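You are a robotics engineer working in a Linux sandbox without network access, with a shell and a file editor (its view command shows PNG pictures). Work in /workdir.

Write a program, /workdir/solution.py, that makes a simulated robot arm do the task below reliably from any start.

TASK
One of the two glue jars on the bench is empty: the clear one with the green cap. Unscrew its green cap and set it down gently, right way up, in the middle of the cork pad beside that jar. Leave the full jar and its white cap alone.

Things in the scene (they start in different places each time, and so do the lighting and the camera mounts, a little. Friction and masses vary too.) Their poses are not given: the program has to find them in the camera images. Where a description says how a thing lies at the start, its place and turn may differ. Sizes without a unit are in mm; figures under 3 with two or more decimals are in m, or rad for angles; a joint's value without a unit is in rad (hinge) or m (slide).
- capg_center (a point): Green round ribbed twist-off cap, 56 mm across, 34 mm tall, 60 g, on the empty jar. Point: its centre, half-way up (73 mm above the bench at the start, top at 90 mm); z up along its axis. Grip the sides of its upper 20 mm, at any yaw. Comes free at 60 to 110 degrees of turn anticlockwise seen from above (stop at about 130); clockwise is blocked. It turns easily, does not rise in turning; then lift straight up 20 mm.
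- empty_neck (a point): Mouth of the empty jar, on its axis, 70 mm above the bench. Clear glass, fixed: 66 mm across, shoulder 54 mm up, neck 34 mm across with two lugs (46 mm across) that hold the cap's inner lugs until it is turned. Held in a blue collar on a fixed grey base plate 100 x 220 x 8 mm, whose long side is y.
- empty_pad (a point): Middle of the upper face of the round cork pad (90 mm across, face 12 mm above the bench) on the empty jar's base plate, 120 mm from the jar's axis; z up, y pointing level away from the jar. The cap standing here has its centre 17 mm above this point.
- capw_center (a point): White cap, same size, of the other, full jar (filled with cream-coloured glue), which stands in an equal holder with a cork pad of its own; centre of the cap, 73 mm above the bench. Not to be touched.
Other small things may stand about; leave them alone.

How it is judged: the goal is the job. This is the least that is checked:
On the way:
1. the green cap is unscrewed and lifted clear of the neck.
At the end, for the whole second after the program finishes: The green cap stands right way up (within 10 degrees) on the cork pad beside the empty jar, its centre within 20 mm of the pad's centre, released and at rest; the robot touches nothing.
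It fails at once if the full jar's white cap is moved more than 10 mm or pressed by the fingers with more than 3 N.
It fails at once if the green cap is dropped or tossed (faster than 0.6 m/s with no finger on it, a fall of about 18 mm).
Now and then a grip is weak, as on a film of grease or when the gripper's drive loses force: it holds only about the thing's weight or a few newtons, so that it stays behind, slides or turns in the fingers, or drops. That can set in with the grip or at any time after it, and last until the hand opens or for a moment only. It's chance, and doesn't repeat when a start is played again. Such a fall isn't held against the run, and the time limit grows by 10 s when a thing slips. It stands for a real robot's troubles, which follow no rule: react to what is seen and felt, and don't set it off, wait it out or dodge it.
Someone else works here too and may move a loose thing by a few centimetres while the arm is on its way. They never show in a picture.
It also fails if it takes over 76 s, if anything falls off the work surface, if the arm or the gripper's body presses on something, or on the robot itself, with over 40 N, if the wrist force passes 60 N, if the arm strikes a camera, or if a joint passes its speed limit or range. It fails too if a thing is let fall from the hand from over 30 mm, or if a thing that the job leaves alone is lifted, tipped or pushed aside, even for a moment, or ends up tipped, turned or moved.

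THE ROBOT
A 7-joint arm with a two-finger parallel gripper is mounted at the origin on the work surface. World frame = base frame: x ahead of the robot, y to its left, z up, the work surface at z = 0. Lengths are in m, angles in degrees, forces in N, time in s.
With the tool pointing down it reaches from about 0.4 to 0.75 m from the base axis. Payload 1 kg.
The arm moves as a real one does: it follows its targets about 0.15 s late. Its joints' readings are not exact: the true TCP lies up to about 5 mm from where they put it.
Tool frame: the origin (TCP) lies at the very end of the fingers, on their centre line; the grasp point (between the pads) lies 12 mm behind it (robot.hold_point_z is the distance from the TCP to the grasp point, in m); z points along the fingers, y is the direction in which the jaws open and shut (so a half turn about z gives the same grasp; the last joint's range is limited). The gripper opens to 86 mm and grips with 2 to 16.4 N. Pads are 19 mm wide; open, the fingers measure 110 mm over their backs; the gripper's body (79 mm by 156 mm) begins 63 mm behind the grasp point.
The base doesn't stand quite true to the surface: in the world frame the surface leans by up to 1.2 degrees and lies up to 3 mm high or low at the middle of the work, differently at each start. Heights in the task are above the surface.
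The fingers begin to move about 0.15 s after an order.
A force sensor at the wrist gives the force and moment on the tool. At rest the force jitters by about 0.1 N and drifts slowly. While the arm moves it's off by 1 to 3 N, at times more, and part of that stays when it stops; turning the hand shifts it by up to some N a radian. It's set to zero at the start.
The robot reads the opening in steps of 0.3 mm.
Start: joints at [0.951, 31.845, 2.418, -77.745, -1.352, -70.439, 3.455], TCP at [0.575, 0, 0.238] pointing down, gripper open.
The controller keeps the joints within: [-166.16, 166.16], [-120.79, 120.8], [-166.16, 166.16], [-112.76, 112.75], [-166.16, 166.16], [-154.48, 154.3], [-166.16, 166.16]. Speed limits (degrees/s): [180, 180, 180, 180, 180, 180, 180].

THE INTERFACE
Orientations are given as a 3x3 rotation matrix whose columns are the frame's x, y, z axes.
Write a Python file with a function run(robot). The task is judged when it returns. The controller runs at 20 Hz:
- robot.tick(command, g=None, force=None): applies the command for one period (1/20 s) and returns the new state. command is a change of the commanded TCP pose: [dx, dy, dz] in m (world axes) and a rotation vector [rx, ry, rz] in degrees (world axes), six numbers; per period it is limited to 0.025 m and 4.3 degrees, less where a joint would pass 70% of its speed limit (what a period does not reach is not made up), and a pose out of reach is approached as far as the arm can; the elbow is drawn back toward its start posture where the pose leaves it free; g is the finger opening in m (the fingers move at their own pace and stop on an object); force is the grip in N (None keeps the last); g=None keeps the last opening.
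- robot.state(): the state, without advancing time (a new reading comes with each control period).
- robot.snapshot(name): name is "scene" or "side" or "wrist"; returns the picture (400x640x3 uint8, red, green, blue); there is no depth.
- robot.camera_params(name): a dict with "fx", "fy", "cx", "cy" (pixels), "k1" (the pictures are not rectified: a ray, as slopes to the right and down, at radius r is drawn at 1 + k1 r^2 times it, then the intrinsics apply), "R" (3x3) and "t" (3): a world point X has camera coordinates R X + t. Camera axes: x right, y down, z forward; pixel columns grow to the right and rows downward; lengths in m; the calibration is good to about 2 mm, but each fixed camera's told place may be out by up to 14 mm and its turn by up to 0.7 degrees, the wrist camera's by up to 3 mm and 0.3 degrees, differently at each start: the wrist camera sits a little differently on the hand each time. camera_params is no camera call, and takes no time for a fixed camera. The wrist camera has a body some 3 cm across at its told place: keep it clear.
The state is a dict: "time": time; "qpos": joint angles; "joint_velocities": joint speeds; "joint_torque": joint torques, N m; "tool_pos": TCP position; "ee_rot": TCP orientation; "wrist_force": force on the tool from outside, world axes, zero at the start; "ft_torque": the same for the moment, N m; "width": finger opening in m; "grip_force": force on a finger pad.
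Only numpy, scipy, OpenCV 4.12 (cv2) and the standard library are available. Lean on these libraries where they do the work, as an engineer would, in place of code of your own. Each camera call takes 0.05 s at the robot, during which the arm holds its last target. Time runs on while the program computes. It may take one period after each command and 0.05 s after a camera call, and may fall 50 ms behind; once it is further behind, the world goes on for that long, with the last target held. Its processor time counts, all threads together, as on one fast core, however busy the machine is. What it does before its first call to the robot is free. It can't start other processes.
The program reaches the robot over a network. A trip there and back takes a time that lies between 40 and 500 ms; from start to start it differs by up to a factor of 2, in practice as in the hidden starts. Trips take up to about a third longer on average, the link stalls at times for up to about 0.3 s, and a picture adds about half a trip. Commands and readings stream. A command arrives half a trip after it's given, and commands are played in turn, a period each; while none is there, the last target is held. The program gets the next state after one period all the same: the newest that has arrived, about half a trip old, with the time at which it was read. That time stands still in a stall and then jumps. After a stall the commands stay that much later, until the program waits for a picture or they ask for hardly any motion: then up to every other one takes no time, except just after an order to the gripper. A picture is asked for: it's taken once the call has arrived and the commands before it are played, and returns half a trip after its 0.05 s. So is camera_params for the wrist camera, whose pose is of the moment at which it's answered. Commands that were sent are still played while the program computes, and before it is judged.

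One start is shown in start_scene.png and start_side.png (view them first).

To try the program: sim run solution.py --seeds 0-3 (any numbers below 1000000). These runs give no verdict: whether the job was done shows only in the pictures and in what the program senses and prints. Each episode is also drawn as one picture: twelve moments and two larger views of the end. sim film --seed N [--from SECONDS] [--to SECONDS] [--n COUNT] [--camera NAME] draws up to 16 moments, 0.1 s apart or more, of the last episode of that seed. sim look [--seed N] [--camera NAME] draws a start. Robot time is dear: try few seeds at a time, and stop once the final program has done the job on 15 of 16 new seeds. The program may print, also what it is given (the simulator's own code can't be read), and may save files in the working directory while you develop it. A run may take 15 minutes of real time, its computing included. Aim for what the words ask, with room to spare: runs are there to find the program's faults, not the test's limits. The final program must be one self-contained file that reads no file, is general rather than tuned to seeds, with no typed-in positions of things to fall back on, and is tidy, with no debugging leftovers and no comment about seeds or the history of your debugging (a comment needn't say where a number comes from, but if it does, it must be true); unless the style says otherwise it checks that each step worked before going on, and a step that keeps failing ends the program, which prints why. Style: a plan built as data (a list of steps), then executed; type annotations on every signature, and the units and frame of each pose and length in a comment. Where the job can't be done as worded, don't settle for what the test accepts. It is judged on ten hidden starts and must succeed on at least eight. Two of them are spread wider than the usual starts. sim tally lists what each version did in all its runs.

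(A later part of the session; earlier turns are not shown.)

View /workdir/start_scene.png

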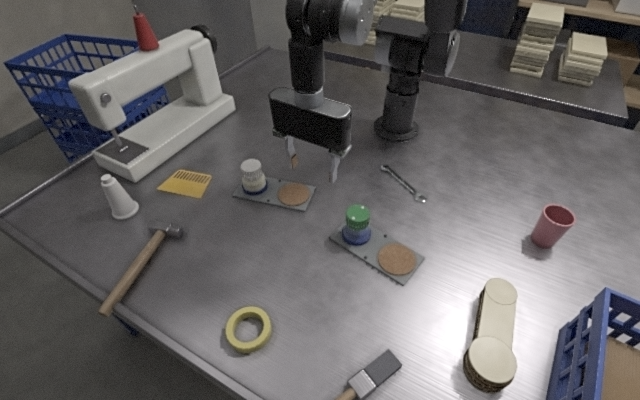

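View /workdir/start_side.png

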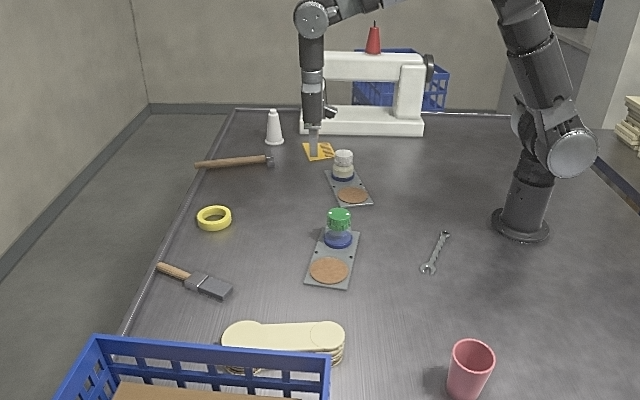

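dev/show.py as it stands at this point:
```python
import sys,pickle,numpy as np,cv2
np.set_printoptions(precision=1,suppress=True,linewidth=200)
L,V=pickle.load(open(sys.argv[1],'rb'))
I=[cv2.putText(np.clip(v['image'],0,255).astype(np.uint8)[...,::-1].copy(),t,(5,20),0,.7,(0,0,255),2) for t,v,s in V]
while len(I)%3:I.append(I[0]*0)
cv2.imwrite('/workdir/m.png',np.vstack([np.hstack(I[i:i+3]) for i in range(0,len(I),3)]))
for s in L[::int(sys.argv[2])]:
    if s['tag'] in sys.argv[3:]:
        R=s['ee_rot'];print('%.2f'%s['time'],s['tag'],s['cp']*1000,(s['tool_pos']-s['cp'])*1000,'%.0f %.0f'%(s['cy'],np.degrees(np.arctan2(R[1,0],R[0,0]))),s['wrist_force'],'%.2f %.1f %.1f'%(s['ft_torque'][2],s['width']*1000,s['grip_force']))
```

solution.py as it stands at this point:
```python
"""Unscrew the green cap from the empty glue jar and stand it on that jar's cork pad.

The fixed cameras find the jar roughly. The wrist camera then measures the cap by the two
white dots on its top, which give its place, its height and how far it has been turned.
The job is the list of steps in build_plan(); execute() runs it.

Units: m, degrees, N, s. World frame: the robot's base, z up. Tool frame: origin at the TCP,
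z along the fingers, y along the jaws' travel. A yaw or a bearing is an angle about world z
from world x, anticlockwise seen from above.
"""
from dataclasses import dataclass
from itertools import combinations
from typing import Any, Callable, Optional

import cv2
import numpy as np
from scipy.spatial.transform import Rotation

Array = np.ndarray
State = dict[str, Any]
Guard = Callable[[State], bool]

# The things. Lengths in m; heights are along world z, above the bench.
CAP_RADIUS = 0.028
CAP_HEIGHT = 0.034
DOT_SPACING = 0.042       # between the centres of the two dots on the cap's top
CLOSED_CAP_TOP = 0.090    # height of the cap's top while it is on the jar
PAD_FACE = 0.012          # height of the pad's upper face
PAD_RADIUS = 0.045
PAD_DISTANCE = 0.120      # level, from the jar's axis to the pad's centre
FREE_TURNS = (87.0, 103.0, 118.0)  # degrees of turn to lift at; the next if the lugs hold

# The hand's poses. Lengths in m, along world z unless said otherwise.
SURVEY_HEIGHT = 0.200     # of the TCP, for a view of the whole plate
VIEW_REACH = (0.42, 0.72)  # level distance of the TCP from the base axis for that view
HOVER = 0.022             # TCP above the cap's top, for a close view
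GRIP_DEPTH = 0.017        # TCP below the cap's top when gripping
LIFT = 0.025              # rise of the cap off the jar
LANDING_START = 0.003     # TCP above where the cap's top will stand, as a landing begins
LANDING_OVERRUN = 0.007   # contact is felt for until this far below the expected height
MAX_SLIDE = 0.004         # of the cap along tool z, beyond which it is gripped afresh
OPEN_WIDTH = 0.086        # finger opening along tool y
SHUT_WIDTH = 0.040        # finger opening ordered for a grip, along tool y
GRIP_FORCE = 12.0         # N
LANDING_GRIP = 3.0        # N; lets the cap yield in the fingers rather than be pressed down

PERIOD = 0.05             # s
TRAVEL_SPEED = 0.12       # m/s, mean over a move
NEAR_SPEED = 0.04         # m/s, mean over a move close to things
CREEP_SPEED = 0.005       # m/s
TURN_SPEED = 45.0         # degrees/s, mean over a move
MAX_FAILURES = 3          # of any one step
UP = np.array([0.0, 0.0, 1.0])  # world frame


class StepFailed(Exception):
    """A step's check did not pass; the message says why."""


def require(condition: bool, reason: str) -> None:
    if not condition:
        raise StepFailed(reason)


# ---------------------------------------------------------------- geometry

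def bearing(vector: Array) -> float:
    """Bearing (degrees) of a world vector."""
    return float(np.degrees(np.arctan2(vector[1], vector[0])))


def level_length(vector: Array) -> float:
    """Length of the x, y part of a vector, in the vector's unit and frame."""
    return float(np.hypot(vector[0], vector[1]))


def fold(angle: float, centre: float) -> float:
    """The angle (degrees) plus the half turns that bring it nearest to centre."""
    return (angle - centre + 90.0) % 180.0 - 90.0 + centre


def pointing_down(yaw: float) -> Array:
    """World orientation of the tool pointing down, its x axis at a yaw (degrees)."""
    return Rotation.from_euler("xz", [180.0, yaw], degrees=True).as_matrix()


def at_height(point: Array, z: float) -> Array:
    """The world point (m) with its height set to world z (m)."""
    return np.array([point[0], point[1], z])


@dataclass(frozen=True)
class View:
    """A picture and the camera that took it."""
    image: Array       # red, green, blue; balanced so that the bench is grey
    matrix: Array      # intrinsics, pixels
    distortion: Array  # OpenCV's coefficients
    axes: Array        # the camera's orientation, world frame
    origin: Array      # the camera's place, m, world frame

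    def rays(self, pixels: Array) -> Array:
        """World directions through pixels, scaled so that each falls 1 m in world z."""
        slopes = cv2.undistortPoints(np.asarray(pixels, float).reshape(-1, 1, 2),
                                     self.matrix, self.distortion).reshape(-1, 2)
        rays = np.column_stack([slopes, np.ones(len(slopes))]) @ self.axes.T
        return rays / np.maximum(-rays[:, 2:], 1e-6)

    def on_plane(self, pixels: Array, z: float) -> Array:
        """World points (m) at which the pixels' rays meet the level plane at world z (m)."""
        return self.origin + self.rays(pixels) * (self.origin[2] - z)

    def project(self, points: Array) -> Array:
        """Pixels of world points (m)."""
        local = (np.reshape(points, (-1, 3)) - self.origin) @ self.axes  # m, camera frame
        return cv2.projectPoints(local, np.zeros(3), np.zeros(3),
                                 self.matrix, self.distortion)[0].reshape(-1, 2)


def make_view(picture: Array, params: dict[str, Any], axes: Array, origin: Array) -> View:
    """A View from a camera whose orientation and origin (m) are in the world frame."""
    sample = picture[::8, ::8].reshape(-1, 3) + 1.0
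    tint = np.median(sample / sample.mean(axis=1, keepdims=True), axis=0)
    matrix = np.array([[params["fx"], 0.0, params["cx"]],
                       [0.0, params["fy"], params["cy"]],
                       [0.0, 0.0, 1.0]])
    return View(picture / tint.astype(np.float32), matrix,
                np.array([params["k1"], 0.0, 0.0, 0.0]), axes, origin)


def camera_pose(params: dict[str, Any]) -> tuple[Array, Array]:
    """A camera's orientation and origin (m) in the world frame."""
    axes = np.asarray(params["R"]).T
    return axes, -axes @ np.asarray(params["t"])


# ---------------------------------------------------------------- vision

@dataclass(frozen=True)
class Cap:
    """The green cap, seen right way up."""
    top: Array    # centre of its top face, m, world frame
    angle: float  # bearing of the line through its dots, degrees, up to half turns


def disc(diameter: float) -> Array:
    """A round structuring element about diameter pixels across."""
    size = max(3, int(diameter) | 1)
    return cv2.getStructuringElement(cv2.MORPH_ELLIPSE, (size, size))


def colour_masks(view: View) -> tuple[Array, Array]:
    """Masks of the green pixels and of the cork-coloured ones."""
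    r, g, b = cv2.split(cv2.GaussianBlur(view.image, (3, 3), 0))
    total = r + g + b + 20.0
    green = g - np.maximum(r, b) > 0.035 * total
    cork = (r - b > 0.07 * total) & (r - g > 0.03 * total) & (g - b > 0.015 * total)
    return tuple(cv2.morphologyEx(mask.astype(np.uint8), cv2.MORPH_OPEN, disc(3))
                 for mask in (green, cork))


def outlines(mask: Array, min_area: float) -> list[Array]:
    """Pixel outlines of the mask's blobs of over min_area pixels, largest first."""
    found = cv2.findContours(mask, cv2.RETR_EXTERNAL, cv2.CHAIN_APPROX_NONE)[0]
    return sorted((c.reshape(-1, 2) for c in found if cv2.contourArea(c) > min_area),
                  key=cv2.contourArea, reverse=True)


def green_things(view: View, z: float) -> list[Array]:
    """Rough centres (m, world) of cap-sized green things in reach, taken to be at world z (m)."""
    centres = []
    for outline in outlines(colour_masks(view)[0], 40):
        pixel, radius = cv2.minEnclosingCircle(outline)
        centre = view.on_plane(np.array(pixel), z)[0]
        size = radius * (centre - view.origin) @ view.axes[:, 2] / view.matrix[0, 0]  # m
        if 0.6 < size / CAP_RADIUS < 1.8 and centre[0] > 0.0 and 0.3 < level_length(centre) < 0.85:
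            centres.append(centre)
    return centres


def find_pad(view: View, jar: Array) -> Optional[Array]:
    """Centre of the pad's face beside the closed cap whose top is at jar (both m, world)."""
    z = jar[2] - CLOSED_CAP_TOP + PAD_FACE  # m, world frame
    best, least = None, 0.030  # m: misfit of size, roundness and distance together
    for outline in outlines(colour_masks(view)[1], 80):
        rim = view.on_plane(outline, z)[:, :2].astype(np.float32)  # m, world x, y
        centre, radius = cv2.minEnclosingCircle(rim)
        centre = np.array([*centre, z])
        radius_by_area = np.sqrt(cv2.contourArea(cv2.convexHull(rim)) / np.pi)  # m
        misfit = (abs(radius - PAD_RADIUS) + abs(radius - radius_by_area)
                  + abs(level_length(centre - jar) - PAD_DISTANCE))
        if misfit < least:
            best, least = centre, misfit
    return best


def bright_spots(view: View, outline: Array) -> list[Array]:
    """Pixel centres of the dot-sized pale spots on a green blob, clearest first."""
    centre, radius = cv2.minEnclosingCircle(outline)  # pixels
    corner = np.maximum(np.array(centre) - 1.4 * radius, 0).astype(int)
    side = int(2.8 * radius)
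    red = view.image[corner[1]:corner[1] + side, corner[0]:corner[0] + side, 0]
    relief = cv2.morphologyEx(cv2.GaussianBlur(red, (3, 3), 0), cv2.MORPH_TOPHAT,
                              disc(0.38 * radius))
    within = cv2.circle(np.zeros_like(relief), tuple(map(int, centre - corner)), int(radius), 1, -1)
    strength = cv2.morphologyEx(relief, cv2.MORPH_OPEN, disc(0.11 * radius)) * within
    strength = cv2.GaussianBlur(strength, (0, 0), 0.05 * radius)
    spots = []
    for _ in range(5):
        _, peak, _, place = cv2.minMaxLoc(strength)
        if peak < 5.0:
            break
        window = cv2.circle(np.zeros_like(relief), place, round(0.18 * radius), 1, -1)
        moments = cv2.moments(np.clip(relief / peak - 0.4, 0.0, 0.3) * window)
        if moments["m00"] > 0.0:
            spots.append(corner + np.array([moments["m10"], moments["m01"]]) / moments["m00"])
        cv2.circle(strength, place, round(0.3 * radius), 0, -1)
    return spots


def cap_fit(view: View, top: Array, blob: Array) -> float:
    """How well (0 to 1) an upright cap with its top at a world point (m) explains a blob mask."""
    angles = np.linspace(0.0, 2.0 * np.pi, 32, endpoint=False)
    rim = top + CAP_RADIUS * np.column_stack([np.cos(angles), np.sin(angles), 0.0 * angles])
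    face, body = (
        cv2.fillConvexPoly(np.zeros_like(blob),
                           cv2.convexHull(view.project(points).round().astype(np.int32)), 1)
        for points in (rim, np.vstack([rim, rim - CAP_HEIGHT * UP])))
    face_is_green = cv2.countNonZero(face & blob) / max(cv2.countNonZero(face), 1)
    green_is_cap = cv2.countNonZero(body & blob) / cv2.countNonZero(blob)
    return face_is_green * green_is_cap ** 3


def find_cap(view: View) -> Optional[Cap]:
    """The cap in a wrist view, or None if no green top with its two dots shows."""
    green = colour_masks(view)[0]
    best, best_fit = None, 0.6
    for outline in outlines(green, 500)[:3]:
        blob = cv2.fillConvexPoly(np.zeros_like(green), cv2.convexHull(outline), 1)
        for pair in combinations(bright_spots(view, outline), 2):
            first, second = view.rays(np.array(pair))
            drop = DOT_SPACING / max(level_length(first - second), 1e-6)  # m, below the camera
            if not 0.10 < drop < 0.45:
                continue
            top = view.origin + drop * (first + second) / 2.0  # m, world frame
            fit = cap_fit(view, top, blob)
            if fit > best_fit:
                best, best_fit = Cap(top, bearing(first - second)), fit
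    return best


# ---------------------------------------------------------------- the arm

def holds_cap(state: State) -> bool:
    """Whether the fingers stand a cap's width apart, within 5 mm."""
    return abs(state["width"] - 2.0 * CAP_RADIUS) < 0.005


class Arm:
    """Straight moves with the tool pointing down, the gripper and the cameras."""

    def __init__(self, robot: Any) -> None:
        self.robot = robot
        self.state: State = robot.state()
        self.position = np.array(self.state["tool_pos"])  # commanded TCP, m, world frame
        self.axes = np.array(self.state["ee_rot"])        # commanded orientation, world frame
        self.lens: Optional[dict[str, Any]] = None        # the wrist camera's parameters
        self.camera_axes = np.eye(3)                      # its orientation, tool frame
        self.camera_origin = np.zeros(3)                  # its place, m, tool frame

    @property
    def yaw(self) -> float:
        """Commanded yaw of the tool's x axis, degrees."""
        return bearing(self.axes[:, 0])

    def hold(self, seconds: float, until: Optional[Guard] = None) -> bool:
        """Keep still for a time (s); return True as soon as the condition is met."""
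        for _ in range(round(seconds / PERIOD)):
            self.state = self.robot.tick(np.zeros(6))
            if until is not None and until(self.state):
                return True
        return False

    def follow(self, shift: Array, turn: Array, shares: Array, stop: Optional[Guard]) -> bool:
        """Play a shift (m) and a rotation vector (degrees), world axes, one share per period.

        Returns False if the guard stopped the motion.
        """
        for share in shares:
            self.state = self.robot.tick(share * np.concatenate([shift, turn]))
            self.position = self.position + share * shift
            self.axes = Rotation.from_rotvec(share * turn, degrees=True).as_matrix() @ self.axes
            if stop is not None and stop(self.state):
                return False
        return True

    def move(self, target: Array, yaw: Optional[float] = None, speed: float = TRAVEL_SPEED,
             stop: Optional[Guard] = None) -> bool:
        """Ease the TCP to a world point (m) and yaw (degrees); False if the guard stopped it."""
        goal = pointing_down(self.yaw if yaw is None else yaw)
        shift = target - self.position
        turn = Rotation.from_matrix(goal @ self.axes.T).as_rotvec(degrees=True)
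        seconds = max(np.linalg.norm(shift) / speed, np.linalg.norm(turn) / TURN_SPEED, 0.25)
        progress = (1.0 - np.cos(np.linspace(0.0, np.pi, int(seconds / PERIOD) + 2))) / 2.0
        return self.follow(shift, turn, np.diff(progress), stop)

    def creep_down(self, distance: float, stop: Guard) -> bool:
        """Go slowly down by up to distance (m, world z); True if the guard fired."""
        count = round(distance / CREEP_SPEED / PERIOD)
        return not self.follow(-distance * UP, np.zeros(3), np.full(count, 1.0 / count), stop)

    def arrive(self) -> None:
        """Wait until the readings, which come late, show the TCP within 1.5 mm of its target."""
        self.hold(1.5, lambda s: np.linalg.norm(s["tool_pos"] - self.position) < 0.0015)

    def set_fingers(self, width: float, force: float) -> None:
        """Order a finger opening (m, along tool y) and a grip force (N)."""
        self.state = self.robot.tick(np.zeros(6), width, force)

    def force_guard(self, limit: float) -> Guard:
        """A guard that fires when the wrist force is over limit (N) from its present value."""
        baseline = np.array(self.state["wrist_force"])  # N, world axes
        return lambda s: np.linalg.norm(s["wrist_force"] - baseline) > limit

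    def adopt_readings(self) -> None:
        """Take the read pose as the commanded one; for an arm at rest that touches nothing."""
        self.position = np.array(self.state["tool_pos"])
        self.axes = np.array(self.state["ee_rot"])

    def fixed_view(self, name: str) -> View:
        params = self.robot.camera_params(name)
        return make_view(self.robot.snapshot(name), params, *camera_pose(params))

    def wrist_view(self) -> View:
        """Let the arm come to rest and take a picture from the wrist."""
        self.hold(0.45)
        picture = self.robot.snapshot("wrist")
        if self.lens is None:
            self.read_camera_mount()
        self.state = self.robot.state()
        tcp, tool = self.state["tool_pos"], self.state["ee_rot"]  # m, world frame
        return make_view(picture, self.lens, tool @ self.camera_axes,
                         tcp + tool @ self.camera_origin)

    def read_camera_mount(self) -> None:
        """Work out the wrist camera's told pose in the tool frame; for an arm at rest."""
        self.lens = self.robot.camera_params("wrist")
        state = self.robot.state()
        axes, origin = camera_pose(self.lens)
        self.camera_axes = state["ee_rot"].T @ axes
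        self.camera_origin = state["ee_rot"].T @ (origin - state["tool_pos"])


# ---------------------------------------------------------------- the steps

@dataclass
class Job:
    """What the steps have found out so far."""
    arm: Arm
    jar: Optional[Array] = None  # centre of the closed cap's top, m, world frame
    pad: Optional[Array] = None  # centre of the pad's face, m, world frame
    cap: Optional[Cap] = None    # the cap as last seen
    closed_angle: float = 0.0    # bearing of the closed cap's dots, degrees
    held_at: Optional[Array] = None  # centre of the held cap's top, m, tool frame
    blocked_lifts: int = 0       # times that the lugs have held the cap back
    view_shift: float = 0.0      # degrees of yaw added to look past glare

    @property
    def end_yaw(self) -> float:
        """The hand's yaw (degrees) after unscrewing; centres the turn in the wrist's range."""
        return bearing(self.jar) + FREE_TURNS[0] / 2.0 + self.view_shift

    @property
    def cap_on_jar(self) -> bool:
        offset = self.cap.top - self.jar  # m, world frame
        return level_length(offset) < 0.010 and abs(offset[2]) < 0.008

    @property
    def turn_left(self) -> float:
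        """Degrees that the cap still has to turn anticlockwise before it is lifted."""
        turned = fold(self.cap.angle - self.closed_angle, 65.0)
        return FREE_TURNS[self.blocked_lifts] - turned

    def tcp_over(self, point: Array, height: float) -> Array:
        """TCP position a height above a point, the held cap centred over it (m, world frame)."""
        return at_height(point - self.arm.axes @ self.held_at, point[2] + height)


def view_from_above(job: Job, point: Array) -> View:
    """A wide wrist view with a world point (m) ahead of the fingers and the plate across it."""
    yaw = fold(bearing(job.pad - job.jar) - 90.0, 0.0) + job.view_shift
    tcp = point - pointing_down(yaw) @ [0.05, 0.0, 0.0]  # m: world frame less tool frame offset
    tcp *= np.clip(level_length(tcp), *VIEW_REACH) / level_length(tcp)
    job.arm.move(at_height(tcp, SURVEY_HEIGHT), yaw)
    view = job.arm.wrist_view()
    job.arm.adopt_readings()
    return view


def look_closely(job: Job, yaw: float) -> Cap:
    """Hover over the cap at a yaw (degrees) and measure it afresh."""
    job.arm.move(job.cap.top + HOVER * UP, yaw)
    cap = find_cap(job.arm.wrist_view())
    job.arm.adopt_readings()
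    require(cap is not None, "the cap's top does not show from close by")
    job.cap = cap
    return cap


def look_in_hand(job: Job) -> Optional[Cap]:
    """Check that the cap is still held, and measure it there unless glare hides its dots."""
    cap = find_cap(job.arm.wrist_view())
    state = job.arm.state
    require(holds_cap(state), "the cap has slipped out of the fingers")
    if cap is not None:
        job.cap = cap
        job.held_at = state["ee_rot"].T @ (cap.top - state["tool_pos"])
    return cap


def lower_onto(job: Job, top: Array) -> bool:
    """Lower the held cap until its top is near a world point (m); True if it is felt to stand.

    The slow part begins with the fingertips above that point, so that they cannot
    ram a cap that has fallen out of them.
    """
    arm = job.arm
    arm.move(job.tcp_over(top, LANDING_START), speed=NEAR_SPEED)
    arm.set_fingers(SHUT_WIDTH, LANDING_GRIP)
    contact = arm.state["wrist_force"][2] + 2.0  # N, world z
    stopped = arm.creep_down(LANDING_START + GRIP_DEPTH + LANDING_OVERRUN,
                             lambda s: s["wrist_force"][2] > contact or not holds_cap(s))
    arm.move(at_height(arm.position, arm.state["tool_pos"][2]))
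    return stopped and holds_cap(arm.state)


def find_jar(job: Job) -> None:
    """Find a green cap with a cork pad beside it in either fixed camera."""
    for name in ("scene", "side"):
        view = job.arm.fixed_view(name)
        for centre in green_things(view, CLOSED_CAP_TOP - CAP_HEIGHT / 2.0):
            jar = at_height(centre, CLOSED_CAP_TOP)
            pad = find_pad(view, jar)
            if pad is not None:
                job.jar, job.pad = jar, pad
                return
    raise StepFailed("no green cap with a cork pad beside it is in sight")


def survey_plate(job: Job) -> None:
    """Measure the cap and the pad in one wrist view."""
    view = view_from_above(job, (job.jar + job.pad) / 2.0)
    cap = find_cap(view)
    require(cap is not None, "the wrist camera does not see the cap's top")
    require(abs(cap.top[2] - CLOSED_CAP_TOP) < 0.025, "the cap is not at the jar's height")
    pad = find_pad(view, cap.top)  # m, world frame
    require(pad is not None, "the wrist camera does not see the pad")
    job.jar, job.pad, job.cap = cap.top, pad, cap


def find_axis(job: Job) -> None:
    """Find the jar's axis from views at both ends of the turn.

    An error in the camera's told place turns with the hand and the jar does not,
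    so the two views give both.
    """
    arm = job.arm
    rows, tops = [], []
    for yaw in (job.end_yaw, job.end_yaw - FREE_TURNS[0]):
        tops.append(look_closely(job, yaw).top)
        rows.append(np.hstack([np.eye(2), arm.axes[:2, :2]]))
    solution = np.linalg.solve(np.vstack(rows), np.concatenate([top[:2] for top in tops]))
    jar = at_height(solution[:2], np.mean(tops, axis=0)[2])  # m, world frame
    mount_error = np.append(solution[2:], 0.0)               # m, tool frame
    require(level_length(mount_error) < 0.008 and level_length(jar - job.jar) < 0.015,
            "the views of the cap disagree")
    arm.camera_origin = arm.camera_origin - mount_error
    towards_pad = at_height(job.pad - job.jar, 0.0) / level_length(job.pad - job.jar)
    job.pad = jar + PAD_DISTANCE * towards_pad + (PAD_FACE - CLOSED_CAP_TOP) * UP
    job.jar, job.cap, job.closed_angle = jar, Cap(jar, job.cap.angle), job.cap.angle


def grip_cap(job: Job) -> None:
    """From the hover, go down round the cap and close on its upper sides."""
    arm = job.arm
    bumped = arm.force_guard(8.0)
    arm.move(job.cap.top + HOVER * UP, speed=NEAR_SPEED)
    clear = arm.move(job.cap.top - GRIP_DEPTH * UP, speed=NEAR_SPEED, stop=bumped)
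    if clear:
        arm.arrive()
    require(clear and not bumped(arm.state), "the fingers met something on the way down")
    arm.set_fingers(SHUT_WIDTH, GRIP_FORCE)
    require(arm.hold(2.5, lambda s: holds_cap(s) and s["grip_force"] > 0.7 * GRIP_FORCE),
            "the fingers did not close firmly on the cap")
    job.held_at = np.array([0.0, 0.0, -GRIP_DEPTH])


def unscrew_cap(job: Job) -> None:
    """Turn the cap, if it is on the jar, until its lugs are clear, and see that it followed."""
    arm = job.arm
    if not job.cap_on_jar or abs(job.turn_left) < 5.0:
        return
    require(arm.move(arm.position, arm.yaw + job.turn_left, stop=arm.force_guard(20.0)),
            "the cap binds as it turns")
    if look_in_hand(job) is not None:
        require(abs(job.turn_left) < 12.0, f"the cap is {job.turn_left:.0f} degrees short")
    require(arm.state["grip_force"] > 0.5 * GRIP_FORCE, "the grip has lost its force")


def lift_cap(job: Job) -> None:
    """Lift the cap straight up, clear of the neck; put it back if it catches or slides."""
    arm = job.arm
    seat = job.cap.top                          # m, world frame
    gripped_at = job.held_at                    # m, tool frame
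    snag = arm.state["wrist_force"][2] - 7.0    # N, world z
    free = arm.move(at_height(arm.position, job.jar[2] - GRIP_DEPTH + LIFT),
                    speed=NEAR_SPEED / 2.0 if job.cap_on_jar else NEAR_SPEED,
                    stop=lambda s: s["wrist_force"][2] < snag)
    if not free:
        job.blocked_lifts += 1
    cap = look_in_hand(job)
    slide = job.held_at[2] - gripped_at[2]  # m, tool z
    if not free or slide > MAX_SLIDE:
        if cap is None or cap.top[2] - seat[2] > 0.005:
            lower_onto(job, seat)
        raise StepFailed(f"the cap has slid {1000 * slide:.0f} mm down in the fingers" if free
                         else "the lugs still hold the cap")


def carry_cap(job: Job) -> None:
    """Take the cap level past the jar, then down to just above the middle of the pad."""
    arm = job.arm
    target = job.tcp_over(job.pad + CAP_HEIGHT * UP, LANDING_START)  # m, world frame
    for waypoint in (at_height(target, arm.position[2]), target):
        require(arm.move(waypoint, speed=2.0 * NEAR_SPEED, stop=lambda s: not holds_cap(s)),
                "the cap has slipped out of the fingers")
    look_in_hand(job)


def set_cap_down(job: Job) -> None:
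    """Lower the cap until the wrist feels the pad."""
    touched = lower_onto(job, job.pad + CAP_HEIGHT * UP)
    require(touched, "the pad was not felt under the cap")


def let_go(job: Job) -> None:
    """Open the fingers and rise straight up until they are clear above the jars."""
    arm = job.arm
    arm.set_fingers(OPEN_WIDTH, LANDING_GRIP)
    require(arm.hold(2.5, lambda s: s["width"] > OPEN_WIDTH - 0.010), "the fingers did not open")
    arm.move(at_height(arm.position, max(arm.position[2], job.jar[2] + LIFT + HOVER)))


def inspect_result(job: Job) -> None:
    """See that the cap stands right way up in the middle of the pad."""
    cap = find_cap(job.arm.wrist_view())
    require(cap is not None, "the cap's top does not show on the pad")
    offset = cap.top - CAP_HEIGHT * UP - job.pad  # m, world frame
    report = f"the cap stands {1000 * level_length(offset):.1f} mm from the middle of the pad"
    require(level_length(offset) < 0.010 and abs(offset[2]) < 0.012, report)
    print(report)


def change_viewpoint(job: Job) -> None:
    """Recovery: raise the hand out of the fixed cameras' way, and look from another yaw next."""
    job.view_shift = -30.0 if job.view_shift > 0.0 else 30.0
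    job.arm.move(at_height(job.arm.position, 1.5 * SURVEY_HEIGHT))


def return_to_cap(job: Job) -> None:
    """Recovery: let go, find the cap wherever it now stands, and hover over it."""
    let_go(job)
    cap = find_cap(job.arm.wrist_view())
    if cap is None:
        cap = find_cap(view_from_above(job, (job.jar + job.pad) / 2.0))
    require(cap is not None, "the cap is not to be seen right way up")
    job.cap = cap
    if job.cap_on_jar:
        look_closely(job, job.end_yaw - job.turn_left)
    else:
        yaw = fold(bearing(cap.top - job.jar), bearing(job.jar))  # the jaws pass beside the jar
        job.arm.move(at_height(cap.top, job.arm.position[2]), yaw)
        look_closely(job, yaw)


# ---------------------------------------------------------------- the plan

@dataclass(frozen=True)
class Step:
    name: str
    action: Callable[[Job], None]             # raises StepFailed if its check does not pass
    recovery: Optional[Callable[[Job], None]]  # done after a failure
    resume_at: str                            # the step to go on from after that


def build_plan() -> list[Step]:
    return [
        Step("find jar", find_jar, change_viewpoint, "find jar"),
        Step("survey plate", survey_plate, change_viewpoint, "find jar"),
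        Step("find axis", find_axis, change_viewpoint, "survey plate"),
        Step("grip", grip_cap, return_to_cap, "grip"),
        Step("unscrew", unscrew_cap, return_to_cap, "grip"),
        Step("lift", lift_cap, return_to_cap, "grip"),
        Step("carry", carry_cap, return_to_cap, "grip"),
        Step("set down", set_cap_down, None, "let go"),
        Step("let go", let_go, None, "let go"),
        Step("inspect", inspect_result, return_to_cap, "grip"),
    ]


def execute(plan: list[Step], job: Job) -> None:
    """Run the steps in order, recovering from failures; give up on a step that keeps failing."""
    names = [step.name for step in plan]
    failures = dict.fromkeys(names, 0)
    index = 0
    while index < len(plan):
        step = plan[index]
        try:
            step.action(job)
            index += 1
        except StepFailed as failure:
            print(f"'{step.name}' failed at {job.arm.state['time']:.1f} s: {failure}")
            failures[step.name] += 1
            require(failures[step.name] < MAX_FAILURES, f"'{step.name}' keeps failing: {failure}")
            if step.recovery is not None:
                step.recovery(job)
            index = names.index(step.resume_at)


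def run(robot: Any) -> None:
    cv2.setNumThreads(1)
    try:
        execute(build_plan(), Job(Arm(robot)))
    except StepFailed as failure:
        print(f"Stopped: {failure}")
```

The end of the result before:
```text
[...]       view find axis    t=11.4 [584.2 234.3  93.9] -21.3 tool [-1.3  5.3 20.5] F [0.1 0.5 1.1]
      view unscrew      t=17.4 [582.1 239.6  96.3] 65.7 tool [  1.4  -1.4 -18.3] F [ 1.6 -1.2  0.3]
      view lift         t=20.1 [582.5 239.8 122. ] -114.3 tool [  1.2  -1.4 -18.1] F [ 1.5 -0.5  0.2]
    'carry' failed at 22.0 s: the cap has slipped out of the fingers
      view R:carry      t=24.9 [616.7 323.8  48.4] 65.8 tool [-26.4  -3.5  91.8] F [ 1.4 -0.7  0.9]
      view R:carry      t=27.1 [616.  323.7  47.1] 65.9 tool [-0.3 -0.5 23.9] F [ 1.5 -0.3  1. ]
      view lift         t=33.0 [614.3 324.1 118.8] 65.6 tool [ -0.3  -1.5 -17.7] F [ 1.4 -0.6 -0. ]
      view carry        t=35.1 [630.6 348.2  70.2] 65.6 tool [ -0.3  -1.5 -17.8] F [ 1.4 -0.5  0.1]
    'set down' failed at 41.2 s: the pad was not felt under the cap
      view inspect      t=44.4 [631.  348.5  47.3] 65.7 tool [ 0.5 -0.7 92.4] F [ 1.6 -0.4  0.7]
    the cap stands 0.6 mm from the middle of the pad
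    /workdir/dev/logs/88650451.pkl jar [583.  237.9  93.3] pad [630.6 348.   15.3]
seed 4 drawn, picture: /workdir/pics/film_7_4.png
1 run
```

```bash
cd /workdir; python3 dev/show.py dev/logs/88613725.pkl 5 'set down' 'let go';echo; python3 dev/show.py dev/logs/88650451.pkl 5 'set down' 'let go'
```

View /workdir/m.png

```text
33.73 set down [ 578.3 -222.3   50.1] [-0.6  0.   1.8] 13 13 [-0.2  0.2 -0.9] 0.01 55.7 12.0
34.01 set down [ 578.2 -222.4   50.1] [-0.5  0.1  1.8] 13 13 [-0.1  0.  -1.1] -0.00 55.7 12.0
34.28 set down [ 578.2 -222.4   49.4] [-0.5  0.   2.5] 13 13 [-0.1  0.1 -1. ] 0.00 55.7 12.0
34.52 set down [ 578.2 -222.4   48.1] [-0.8  0.   3.7] 13 13 [ 0.1  0.2 -0.8] -0.01 56.0 3.0
34.78 set down [ 578.2 -222.4   46.9] [-0.5 -0.   4.7] 13 13 [-0.1  0.1 -1. ] 0.01 56.0 3.0
34.99 set down [ 578.2 -222.4   45.6] [-0.2 -0.1  5.2] 13 13 [ 0.1  0.1 -0.9] 0.01 56.0 3.0
35.29 set down [ 578.2 -222.4   44.4] [-0.1 -0.2  5.1] 13 13 [-0.3  0.1 -0.7] 0.00 56.0 3.0
35.53 set down [ 578.2 -222.4   43.1] [-0.1 -0.2  5.2] 13 13 [-0.4  0.3 -0.7] -0.00 56.0 3.0
35.77 set down [ 578.2 -222.4   41.9] [-0.  -0.2  5.2] 13 13 [ 0.1 -0.  -0.8] -0.01 56.0 3.0
35.94 set down [ 578.2 -222.4   40.6] [-0.  -0.2  5.6] 13 13 [-0.1  0.1 -0.3] 0.02 56.0 3.0
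36.28 set down [ 578.2 -222.4   39.4] [ 0.  -0.2  5.2] 13 13 [-0.3  0.1 -0.7] 0.00 56.0 3.0
36.54 set down [ 578.2 -222.4   38.1] [ 0.1 -0.2  5.2] 13 13 [-0.1  0.1 -0.8] 0.01 56.0 3.0
36.76 set down [ 578.2 -222.4   36.9] [ 0.1 -0.3  5.4] 13 13 [-0.2  0.  -0.8] -0.00 56.0 3.0
36.95 set down [ 578.2 -222.4   35.6] [ 0.2 -0.3  5.7] 13 13 [-0.   0.1 -0.9] -0.02 56.0 3.0
37.27 set down [ 578.2 -222.4   34.4] [ 0.3 -0.3  5.4] 13 13 [ 0.1  0.1 -0.7] 0.02 56.0 3.0
37.50 set down [ 578.2 -222.4   33.1] [ 0.4 -0.4  6.1] 13 13 [ 0.2  0.1 -0.6] 0.00 56.0 3.0
37.75 set down [ 578.2 -222.4   31.9] [ 0.5 -0.4  6.2] 13 13 [-0.   0.1 -0.9] 0.01 56.0 3.0
38.00 set down [ 578.2 -222.4   30.6] [ 0.6 -0.4  6.3] 13 13 [-0.2  0.2 -0.8] 0.00 56.0 3.0
38.27 set down [ 578.2 -222.4   29.4] [ 0.8 -0.5  6.2] 13 13 [-0.2 -0.1 -0.8] -0.00 56.0 3.0
38.48 set down [ 578.2 -222.4   28.1] [ 0.1 -0.2  6.1] 13 13 [-0.1  0.  -0.8] -0.00 56.0 3.0
38.79 set down [ 578.2 -222.4   26.9] [-0.  -0.2  5.7] 13 13 [-0.1 -0.  -0.8] -0.00 56.0 3.0
39.00 set down [ 578.2 -222.4   25.6] [-0.  -0.2  5.9] 13 13 [-0.2 -0.  -0.7] -0.01 56.0 3.0
39.27 set down [ 578.2 -222.4   24.4] [-0.1 -0.3  6.3] 13 13 [-0.8  0.7  1.7] -0.00 56.0 3.0
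39.53 set down [ 578.2 -222.4   29. ] [ 0.3 -0.1  0.5] 13 13 [-1.5  1.2  4.1] 0.01 56.0 3.0
39.67 let go [ 578.2 -222.4   30.7] [ 0.3 -0.1 -1.4] 13 13 [-1.6  1.5  6.4] 0.02 56.0 3.0
40.04 let go [ 578.2 -222.4   30.7] [ 0.7  0.  -3. ] 13 13 [-1.3  1.3  5.9] 0.01 56.0 3.0
40.29 let go [ 578.2 -222.4   30.7] [ 0.6  0.  -3. ] 13 13 [1.2 0.2 3.5] -0.02 56.0 3.0
40.46 let go [ 578.2 -222.4   30.7] [-2.7  0.8 -3.1] 13 13 [-0.2  0.  -0.5] 0.01 65.8 0.0
40.77 let go [ 578.2 -222.4   37.9] [-1.5 -0.3 -6.2] 13 13 [-0.5  0.   0.1] -0.00 85.4 0.0
41.04 let go [ 578.2 -222.4   75.1] [ -1.4  -0.  -43. ] 13 13 [-0.2  0.  -0.1] 0.00 85.4 0.0
41.29 let go [ 578.2 -222.4  118.9] [ -0.9   0.3 -85.6] 13 13 [ 0.2 -0.1 -0.4] 0.00 85.4 0.0

35.45 set down [632.  347.8  52.3] [-0.   0.1  0.1] 69 69 [ 1.4 -0.7  0.3] 0.02 55.7 12.0
35.60 set down [632.  347.8  52.1] [-0.   0.   0.3] 69 69 [ 1.5 -0.7  0. ] 0.01 55.7 12.0
35.98 set down [632.  347.8  50.8] [-0.   0.1  1.6] 69 69 [ 1.5 -0.8  0.1] 0.02 55.7 12.0
36.18 set down [632.  347.8  49.6] [-0.5  0.5  2.2] 69 69 [ 1.6 -0.4  0.2] 0.00 56.0 3.0
36.42 set down [632.  347.8  48.3] [-0.1  0.2  3.3] 69 69 [ 1.5 -0.8  0.3] 0.03 56.0 3.0
36.72 set down [632.  347.8  47.1] [-0.3  0.3  2.6] 69 69 [ 1.5 -0.5  0. ] 0.03 56.0 3.0
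36.88 set down [632.  347.8  45.8] [-0.1  0.1  3.1] 69 69 [ 1.6 -0.6 -0. ] 0.02 56.0 3.0
37.22 set down [632.  347.8  44.6] [-0.2  0.3  2.7] 69 69 [ 1.4 -0.5  0.1] 0.01 56.0 3.0
37.39 set down [632.  347.8  43.3] [-0.2  0.3  3. ] 69 69 [ 1.8 -0.5  0.1] 0.02 56.0 3.0
37.71 set down [632.  347.8  42.1] [-0.1 -0.1  2.9] 69 69 [ 1.7 -0.6 -0.1] 0.01 56.0 3.0
37.92 set down [632.  347.8  40.8] [ 0.1 -0.1  3.8] 69 69 [ 1.4 -0.9 -0. ] 0.01 56.0 3.0
38.21 set down [632.  347.8  39.6] [-0.1 -0.   3.5] 69 69 [ 1.4 -0.9  0.3] 0.02 56.0 3.0
38.45 set down [632.  347.8  38.3] [-0.1  0.1  3.5] 69 69 [ 1.7 -0.8  0.4] 0.02 56.0 3.0
38.62 set down [632.  347.8  37.1] [-0.3  0.4  3.9] 69 69 [ 1.7 -0.7  0.3] 0.00 56.0 3.0
38.96 set down [632.  347.8  35.8] [-0.  -0.2  3.5] 69 69 [ 1.4 -0.8 -0.1] 0.01 56.0 3.0
39.21 set down [632.  347.8  34.6] [-0.  -0.1  3.5] 69 69 [ 1.6 -0.4  0.4] 0.03 56.0 3.0
39.44 set down [632.  347.8  33.3] [-0.1 -0.   3.6] 69 69 [ 1.6 -0.6  0.2] 0.03 56.0 3.0
39.66 set down [632.  347.8  32.1] [-0.1  0.1  3.7] 69 69 [ 1.6 -0.6  0.2] 0.02 56.0 3.0
39.96 set down [632.  347.8  30.8] [ 0.1 -0.4  3.6] 69 69 [ 1.6 -0.7  0.3] 0.02 56.0 3.0
40.19 set down [632.  347.8  29.6] [ 0.1 -0.3  3.6] 69 69 [ 1.5 -0.6  0.1] 0.02 56.0 3.0
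40.48 set down [632.  347.8  28.3] [-0.2  0.2  3.4] 69 69 [ 1.4 -0.8  0.4] 0.01 56.0 3.0
40.64 set down [632.  347.8  27.1] [-0.2  0.2  3.9] 69 69 [ 1.7 -0.5  0.3] 0.02 56.0 3.0
40.96 set down [632.  347.8  25.8] [-0.2  0.4  3.9] 69 69 [ 1.5 -0.7  1.5] 0.01 56.0 3.0
41.17 set down [632.  347.8  27.5] [0.2 0.3 2.1] 69 69 [ 0.3 -0.7  4.3] 0.02 56.0 3.0
41.46 let go [632.  347.8  29.7] [ 0.4  0.5 -0.7] 69 69 [-0.1 -0.8  6.5] 0.01 56.0 3.0
41.70 let go [632.  347.8  29.7] [ 0.5  0.7 -2. ] 69 69 [ 0.  -0.4  6.6] 0.00 56.0 3.0
41.91 let go [632.  347.8  29.7] [ 0.5  0.7 -2.1] 69 69 [ 0.1 -0.7  6.7] 0.02 56.0 3.0
42.23 let go [632.  347.8  29.7] [-0.8 -1.1 -4. ] 69 69 [ 1.4 -1.1  0.4] 0.01 72.9 0.0
42.48 let go [632.  347.8  36.3] [-0.5 -0.9 -9.6] 69 69 [ 2.  -0.3  1.3] 0.02 85.4 0.0
42.67 let go [632.  347.8  71.4] [ -0.8  -0.6 -44. ] 69 69 [ 1.7 -0.6  1.3] 0.01 85.4 0.0
42.97 let go [632.  347.8 115.2] [ -1.   -1.  -85.2] 69 69 [ 1.7 -0.4  0.1] 0.00 85.4 0.0
43.22 let go [632.  347.8 139.5] [ -0.5  -2.3 -85. ] 69 69 [ 0.5 -1.2 -0. ] -0.00 85.4 0.0
```

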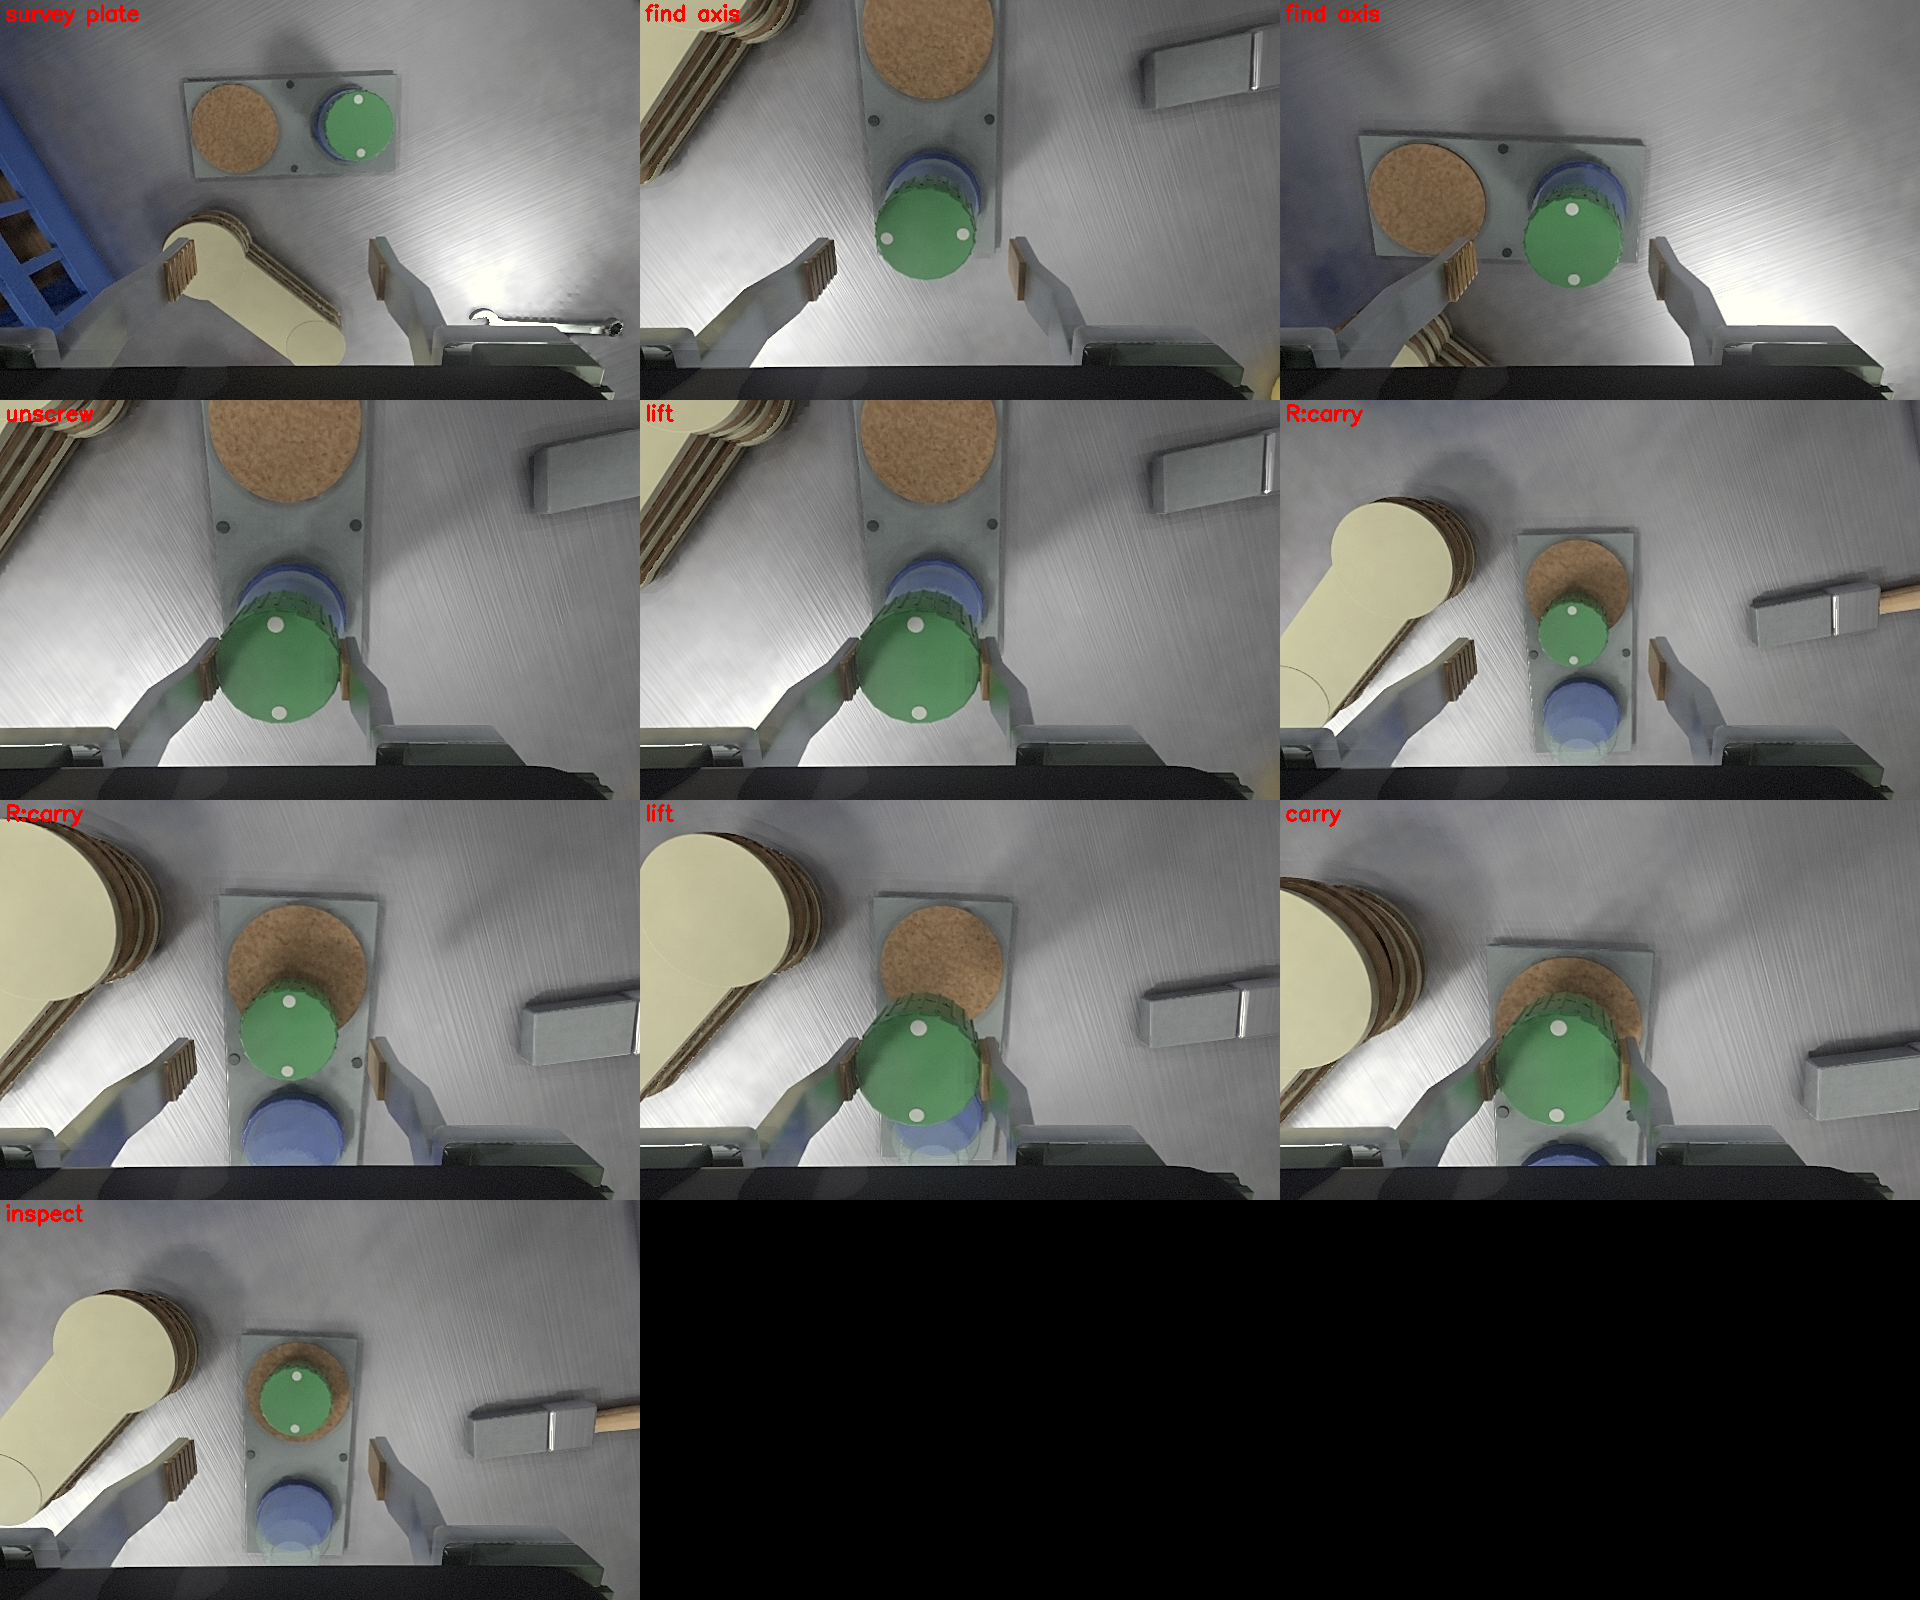

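```bash
cd /workdir; cat > dev/edit2.py <<'E'
s=open('solution.py').read()
def rep(a,b):
    global s
    assert s.count(a)==1,a
    s=s.replace(a,b)
rep('''        """Go slowly down by up to distance (m, world z); True if the guard fired."""
        count = round(distance / CREEP_SPEED / PERIOD)
        return not self.follow(-distance * UP, np.zeros(3), np.full(count, 1.0 / count), stop)
''','''        """Go slowly down by up to distance (m, world z); True if the guard fired."""
        count = round(distance / CREEP_SPEED / PERIOD)
        finished = self.follow(-distance * UP, np.zeros(3), np.full(count, 1.0 / count), stop)
        return not finished or self.hold(MAX_DELAY, stop)
''')
rep("self.hold(1.5, lambda","self.hold(MAX_DELAY, lambda")
s=s.replace("arm.hold(2.5, lambda","arm.hold(MAX_DELAY, lambda")
rep("PERIOD = 0.05             # s\n","""PERIOD = 0.05             # s
MAX_DELAY = 2.5           # s allowed for an order to show in the readings
SETTLE_TIME = 0.6         # s for the arm to come to rest before a picture
""")
rep("self.hold(0.45)","self.hold(SETTLE_TIME)")
rep('''    angle: float  # bearing of the line through its dots, degrees, up to half turns
''','''    angle: float  # bearing of the line through its dots, degrees, up to half turns
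    ray: Array    # line of sight to it, world frame, scaled to fall 1 m in z

    def top_at(self, z: float) -> Array:
        """Where its top is (m, world frame) if that is known to lie at world z (m)."""
        return self.top + self.ray * (self.top[2] - z)
''')
rep('''            top = view.origin + drop * (first + second) / 2.0  # m, world frame
''','''            ray = (first + second) / 2.0
            top = view.origin + drop * ray  # m, world frame
''')
rep("Cap(top, bearing(first - second)), fit","Cap(top, bearing(first - second), ray), fit")
rep('''    rows, tops = [], []
''','''    rows, caps = [], []
''')
rep("tops.append(look_closely(job, yaw).top)","caps.append(look_closely(job, yaw))")
rep('''    solution = np.linalg.solve(np.vstack(rows), np.concatenate([top[:2] for top in tops]))
    jar = at_height(solution[:2], np.mean(tops, axis=0)[2])  # m, world frame
    mount_error = np.append(solution[2:], 0.0)               # m, tool frame
''','''    z = np.mean([job.jar[2]] + [cap.top[2] for cap in caps])    # m, world frame
    seen = np.concatenate([cap.top_at(z)[:2] for cap in caps])  # m, world x, y
    solution = np.linalg.solve(np.vstack(rows), seen)
    jar = at_height(solution[:2], z)                            # m, world frame
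    mount_error = np.append(solution[2:], 0.0)                  # m, tool frame
''')
rep("jar, Cap(jar, job.cap.angle), job.cap.angle","jar, replace(job.cap, top=jar), job.cap.angle")
rep("import dataclass\n","import dataclass, replace\n")
rep('''        look_closely(job, job.end_yaw - job.turn_left)
''','''        job.cap = replace(cap, top=job.jar)
        job.arm.move(job.jar + HOVER * UP, job.end_yaw - job.turn_left)
        job.arm.arrive()
''')
rep("SHUT_WIDTH = 0.040 ","RELEASE_WIDTH = 0.074     # finger opening for letting go, along tool y\nSHUT_WIDTH = 0.040 ")
rep('''    arm.set_fingers(OPEN_WIDTH, LANDING_GRIP)
    require(arm.hold(MAX_DELAY, lambda s: s["width"] > OPEN_WIDTH - 0.010), "the fingers did not open")
''','''    arm.set_fingers(RELEASE_WIDTH, LANDING_GRIP)
    require(arm.hold(MAX_DELAY, lambda s: s["width"] > 0.9 * RELEASE_WIDTH),
            "the fingers did not open")
''')
rep('''    let_go(job)
    cap = find_cap''','''    let_go(job)
    job.arm.set_fingers(OPEN_WIDTH, GRIP_FORCE)
    cap = find_cap''')
open('solution.py','w').write(s)
E
python3 dev/edit2.py
cat > dev/f_lift.py <<'E'
_S={'n':0,'k':0,'p':''}
def _fault(c,g,f):
    if _T[0]=='lift' and _S['p']!='lift': _S['k']+=1;_S['n']=0
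    _S['p']=_T[0]
    if _T[0]=='lift':
        _S['n']+=1
        if (_S['k'],_S['n']) in ((1,1),(2,24)): return c,0.060,f
        if (_S['k'],_S['n']) in ((1,11),(2,29)): return c,SHUT_WIDTH,f
    return c,g,f
E
cat solution.py dev/tail.py dev/f_lift.py > dev/t1.py; sim run dev/t1.py --seeds 5
(cat solution.py dev/tail.py dev/f_drop.py; echo DIST=0.04) > dev/t2.py; sim run dev/t2.py --seeds 6
```

```text
seed 5: ran (53.19 s, 0.09 s of it while the program computed)
  peaks (forces smoothed over 0.04 s; joint_speed as a share of its limit): {'wrist_N': 7.01, 'joint_speed': 0.33}
  printed:
      view survey plate t=4.6 [ 483.1 -314.8   85.8] -9.8 tool [ 50.4  53.9 121.2] F [ 0.3 -0.4  0.6]
      view find axis    t=7.0 [ 482.6 -314.5   85.4] 170.1 tool [-0.5 -0.7 23. ] F [ 0.1 -0.1  0.4]
      view find axis    t=10.3 [ 478.1 -316.2   85.5] -9.6 tool [ 0.7  4.8 22. ] F [ 1.4 -0.6  0.3]
      view unscrew      t=16.2 [ 480.2 -312.4   86.1] -103.0 tool [  0.6   0.  -17.3] F [ 0.1 -0.6 -0.2]
      view lift         t=18.7 [ 480.8 -313.   104.6] -102.3 tool [ 0.5 -0.1 -8.8] F [ 0.  -0.5 -0. ]
    'lift' failed at 22.6 s: the cap has slid 9 mm down in the fingers
      view R:lift       t=25.2 [ 481.2 -312.4   85.7] 78.6 tool [ 1.2  0.2 46.9] F [ 0.3 -0.5  0.6]
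      view lift         t=31.5 [ 478.  -313.    82.6] -99.4 tool [-1.6 -0.1 11. ] F [-0.  -0.4  0.5]
    'lift' failed at 31.5 s: the cap has slipped out of the fingers
      view R:lift       t=33.9 [ 479.3 -313.8   85.2] 81.2 tool [-0.6  1.2 47.2] F [ 0.3 -0.4  0.8]
      view lift         t=40.2 [ 478.7 -313.3  110. ] -98.8 tool [ -0.6   0.  -16.5] F [-0.  -0.6 -0.4]
      view carry        t=43.6 [ 505.3 -195.7   60.9] -98.7 tool [ -0.8   0.  -16.3] F [-0.1 -0.3 -0.2]
      view inspect      t=51.6 [ 506.8 -193.5   42.4] 81.4 tool [ 1.  -0.9 89.8] F [-0.  -0.3  0.6]
    the cap stands 2.7 mm from the middle of the pad
    /workdir/dev/logs/88728503.pkl jar [ 479.5 -312.9   85.5] pad [ 505.4 -195.8    7.5]
seed 5 drawn, picture: /workdir/pics/film_8_5.png
1 run
seed 6: ran (30.07 s)
  peaks (forces smoothed over 0.04 s; joint_speed as a share of its limit): {'wrist_N': 2.2, 'joint_speed': 0.39}
  printed:
      view survey plate t=4.4 [483.  181.9  98. ] -6.7 tool [ 47.5  55.3 112.3] F [ 0.5 -0.4  1. ]
      view find axis    t=7.3 [486.8 183.2  99.1] -6.7 tool [ 2.8  3.4 20.7] F [-1.4 -0.4  1. ]
      view find axis    t=10.4 [483.6 180.1  99.6] -7.0 tool [-2.8  4.7 22.2] F [ 0.5 -0.5  1. ]
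      view unscrew      t=16.3 [483.7 185.4 101.2] -100.1 tool [  1.5  -0.6 -19.1] F [-1.4 -0.8  0.3]
      view lift         t=18.9 [483.8 185.4 127.2] -100.1 tool [  1.5  -0.6 -19.1] F [-1.7 -0.6 -0.1]
    'carry' failed at 20.1 s: the cap has slipped out of the fingers
      view R:carry      t=22.6 None F [-1.6 -0.3  0.9]
      view R:carry      t=25.4 [562.  362.2 139.5] 17.4 tool [ 107.8 -126.6   60.6] F [ 0.4 -0.1  1.3]
      view R:carry      t=28.6 None F [-1.3 -0.4  0.9]
    Stopped: the cap's top does not show from close by
    /workdir/dev/logs/88753074.pkl jar [483.6 183.5  98.9] pad [497.2 302.7  20.9]
seed 6 drawn, picture: /workdir/pics/film_9_6.png
1 run
```

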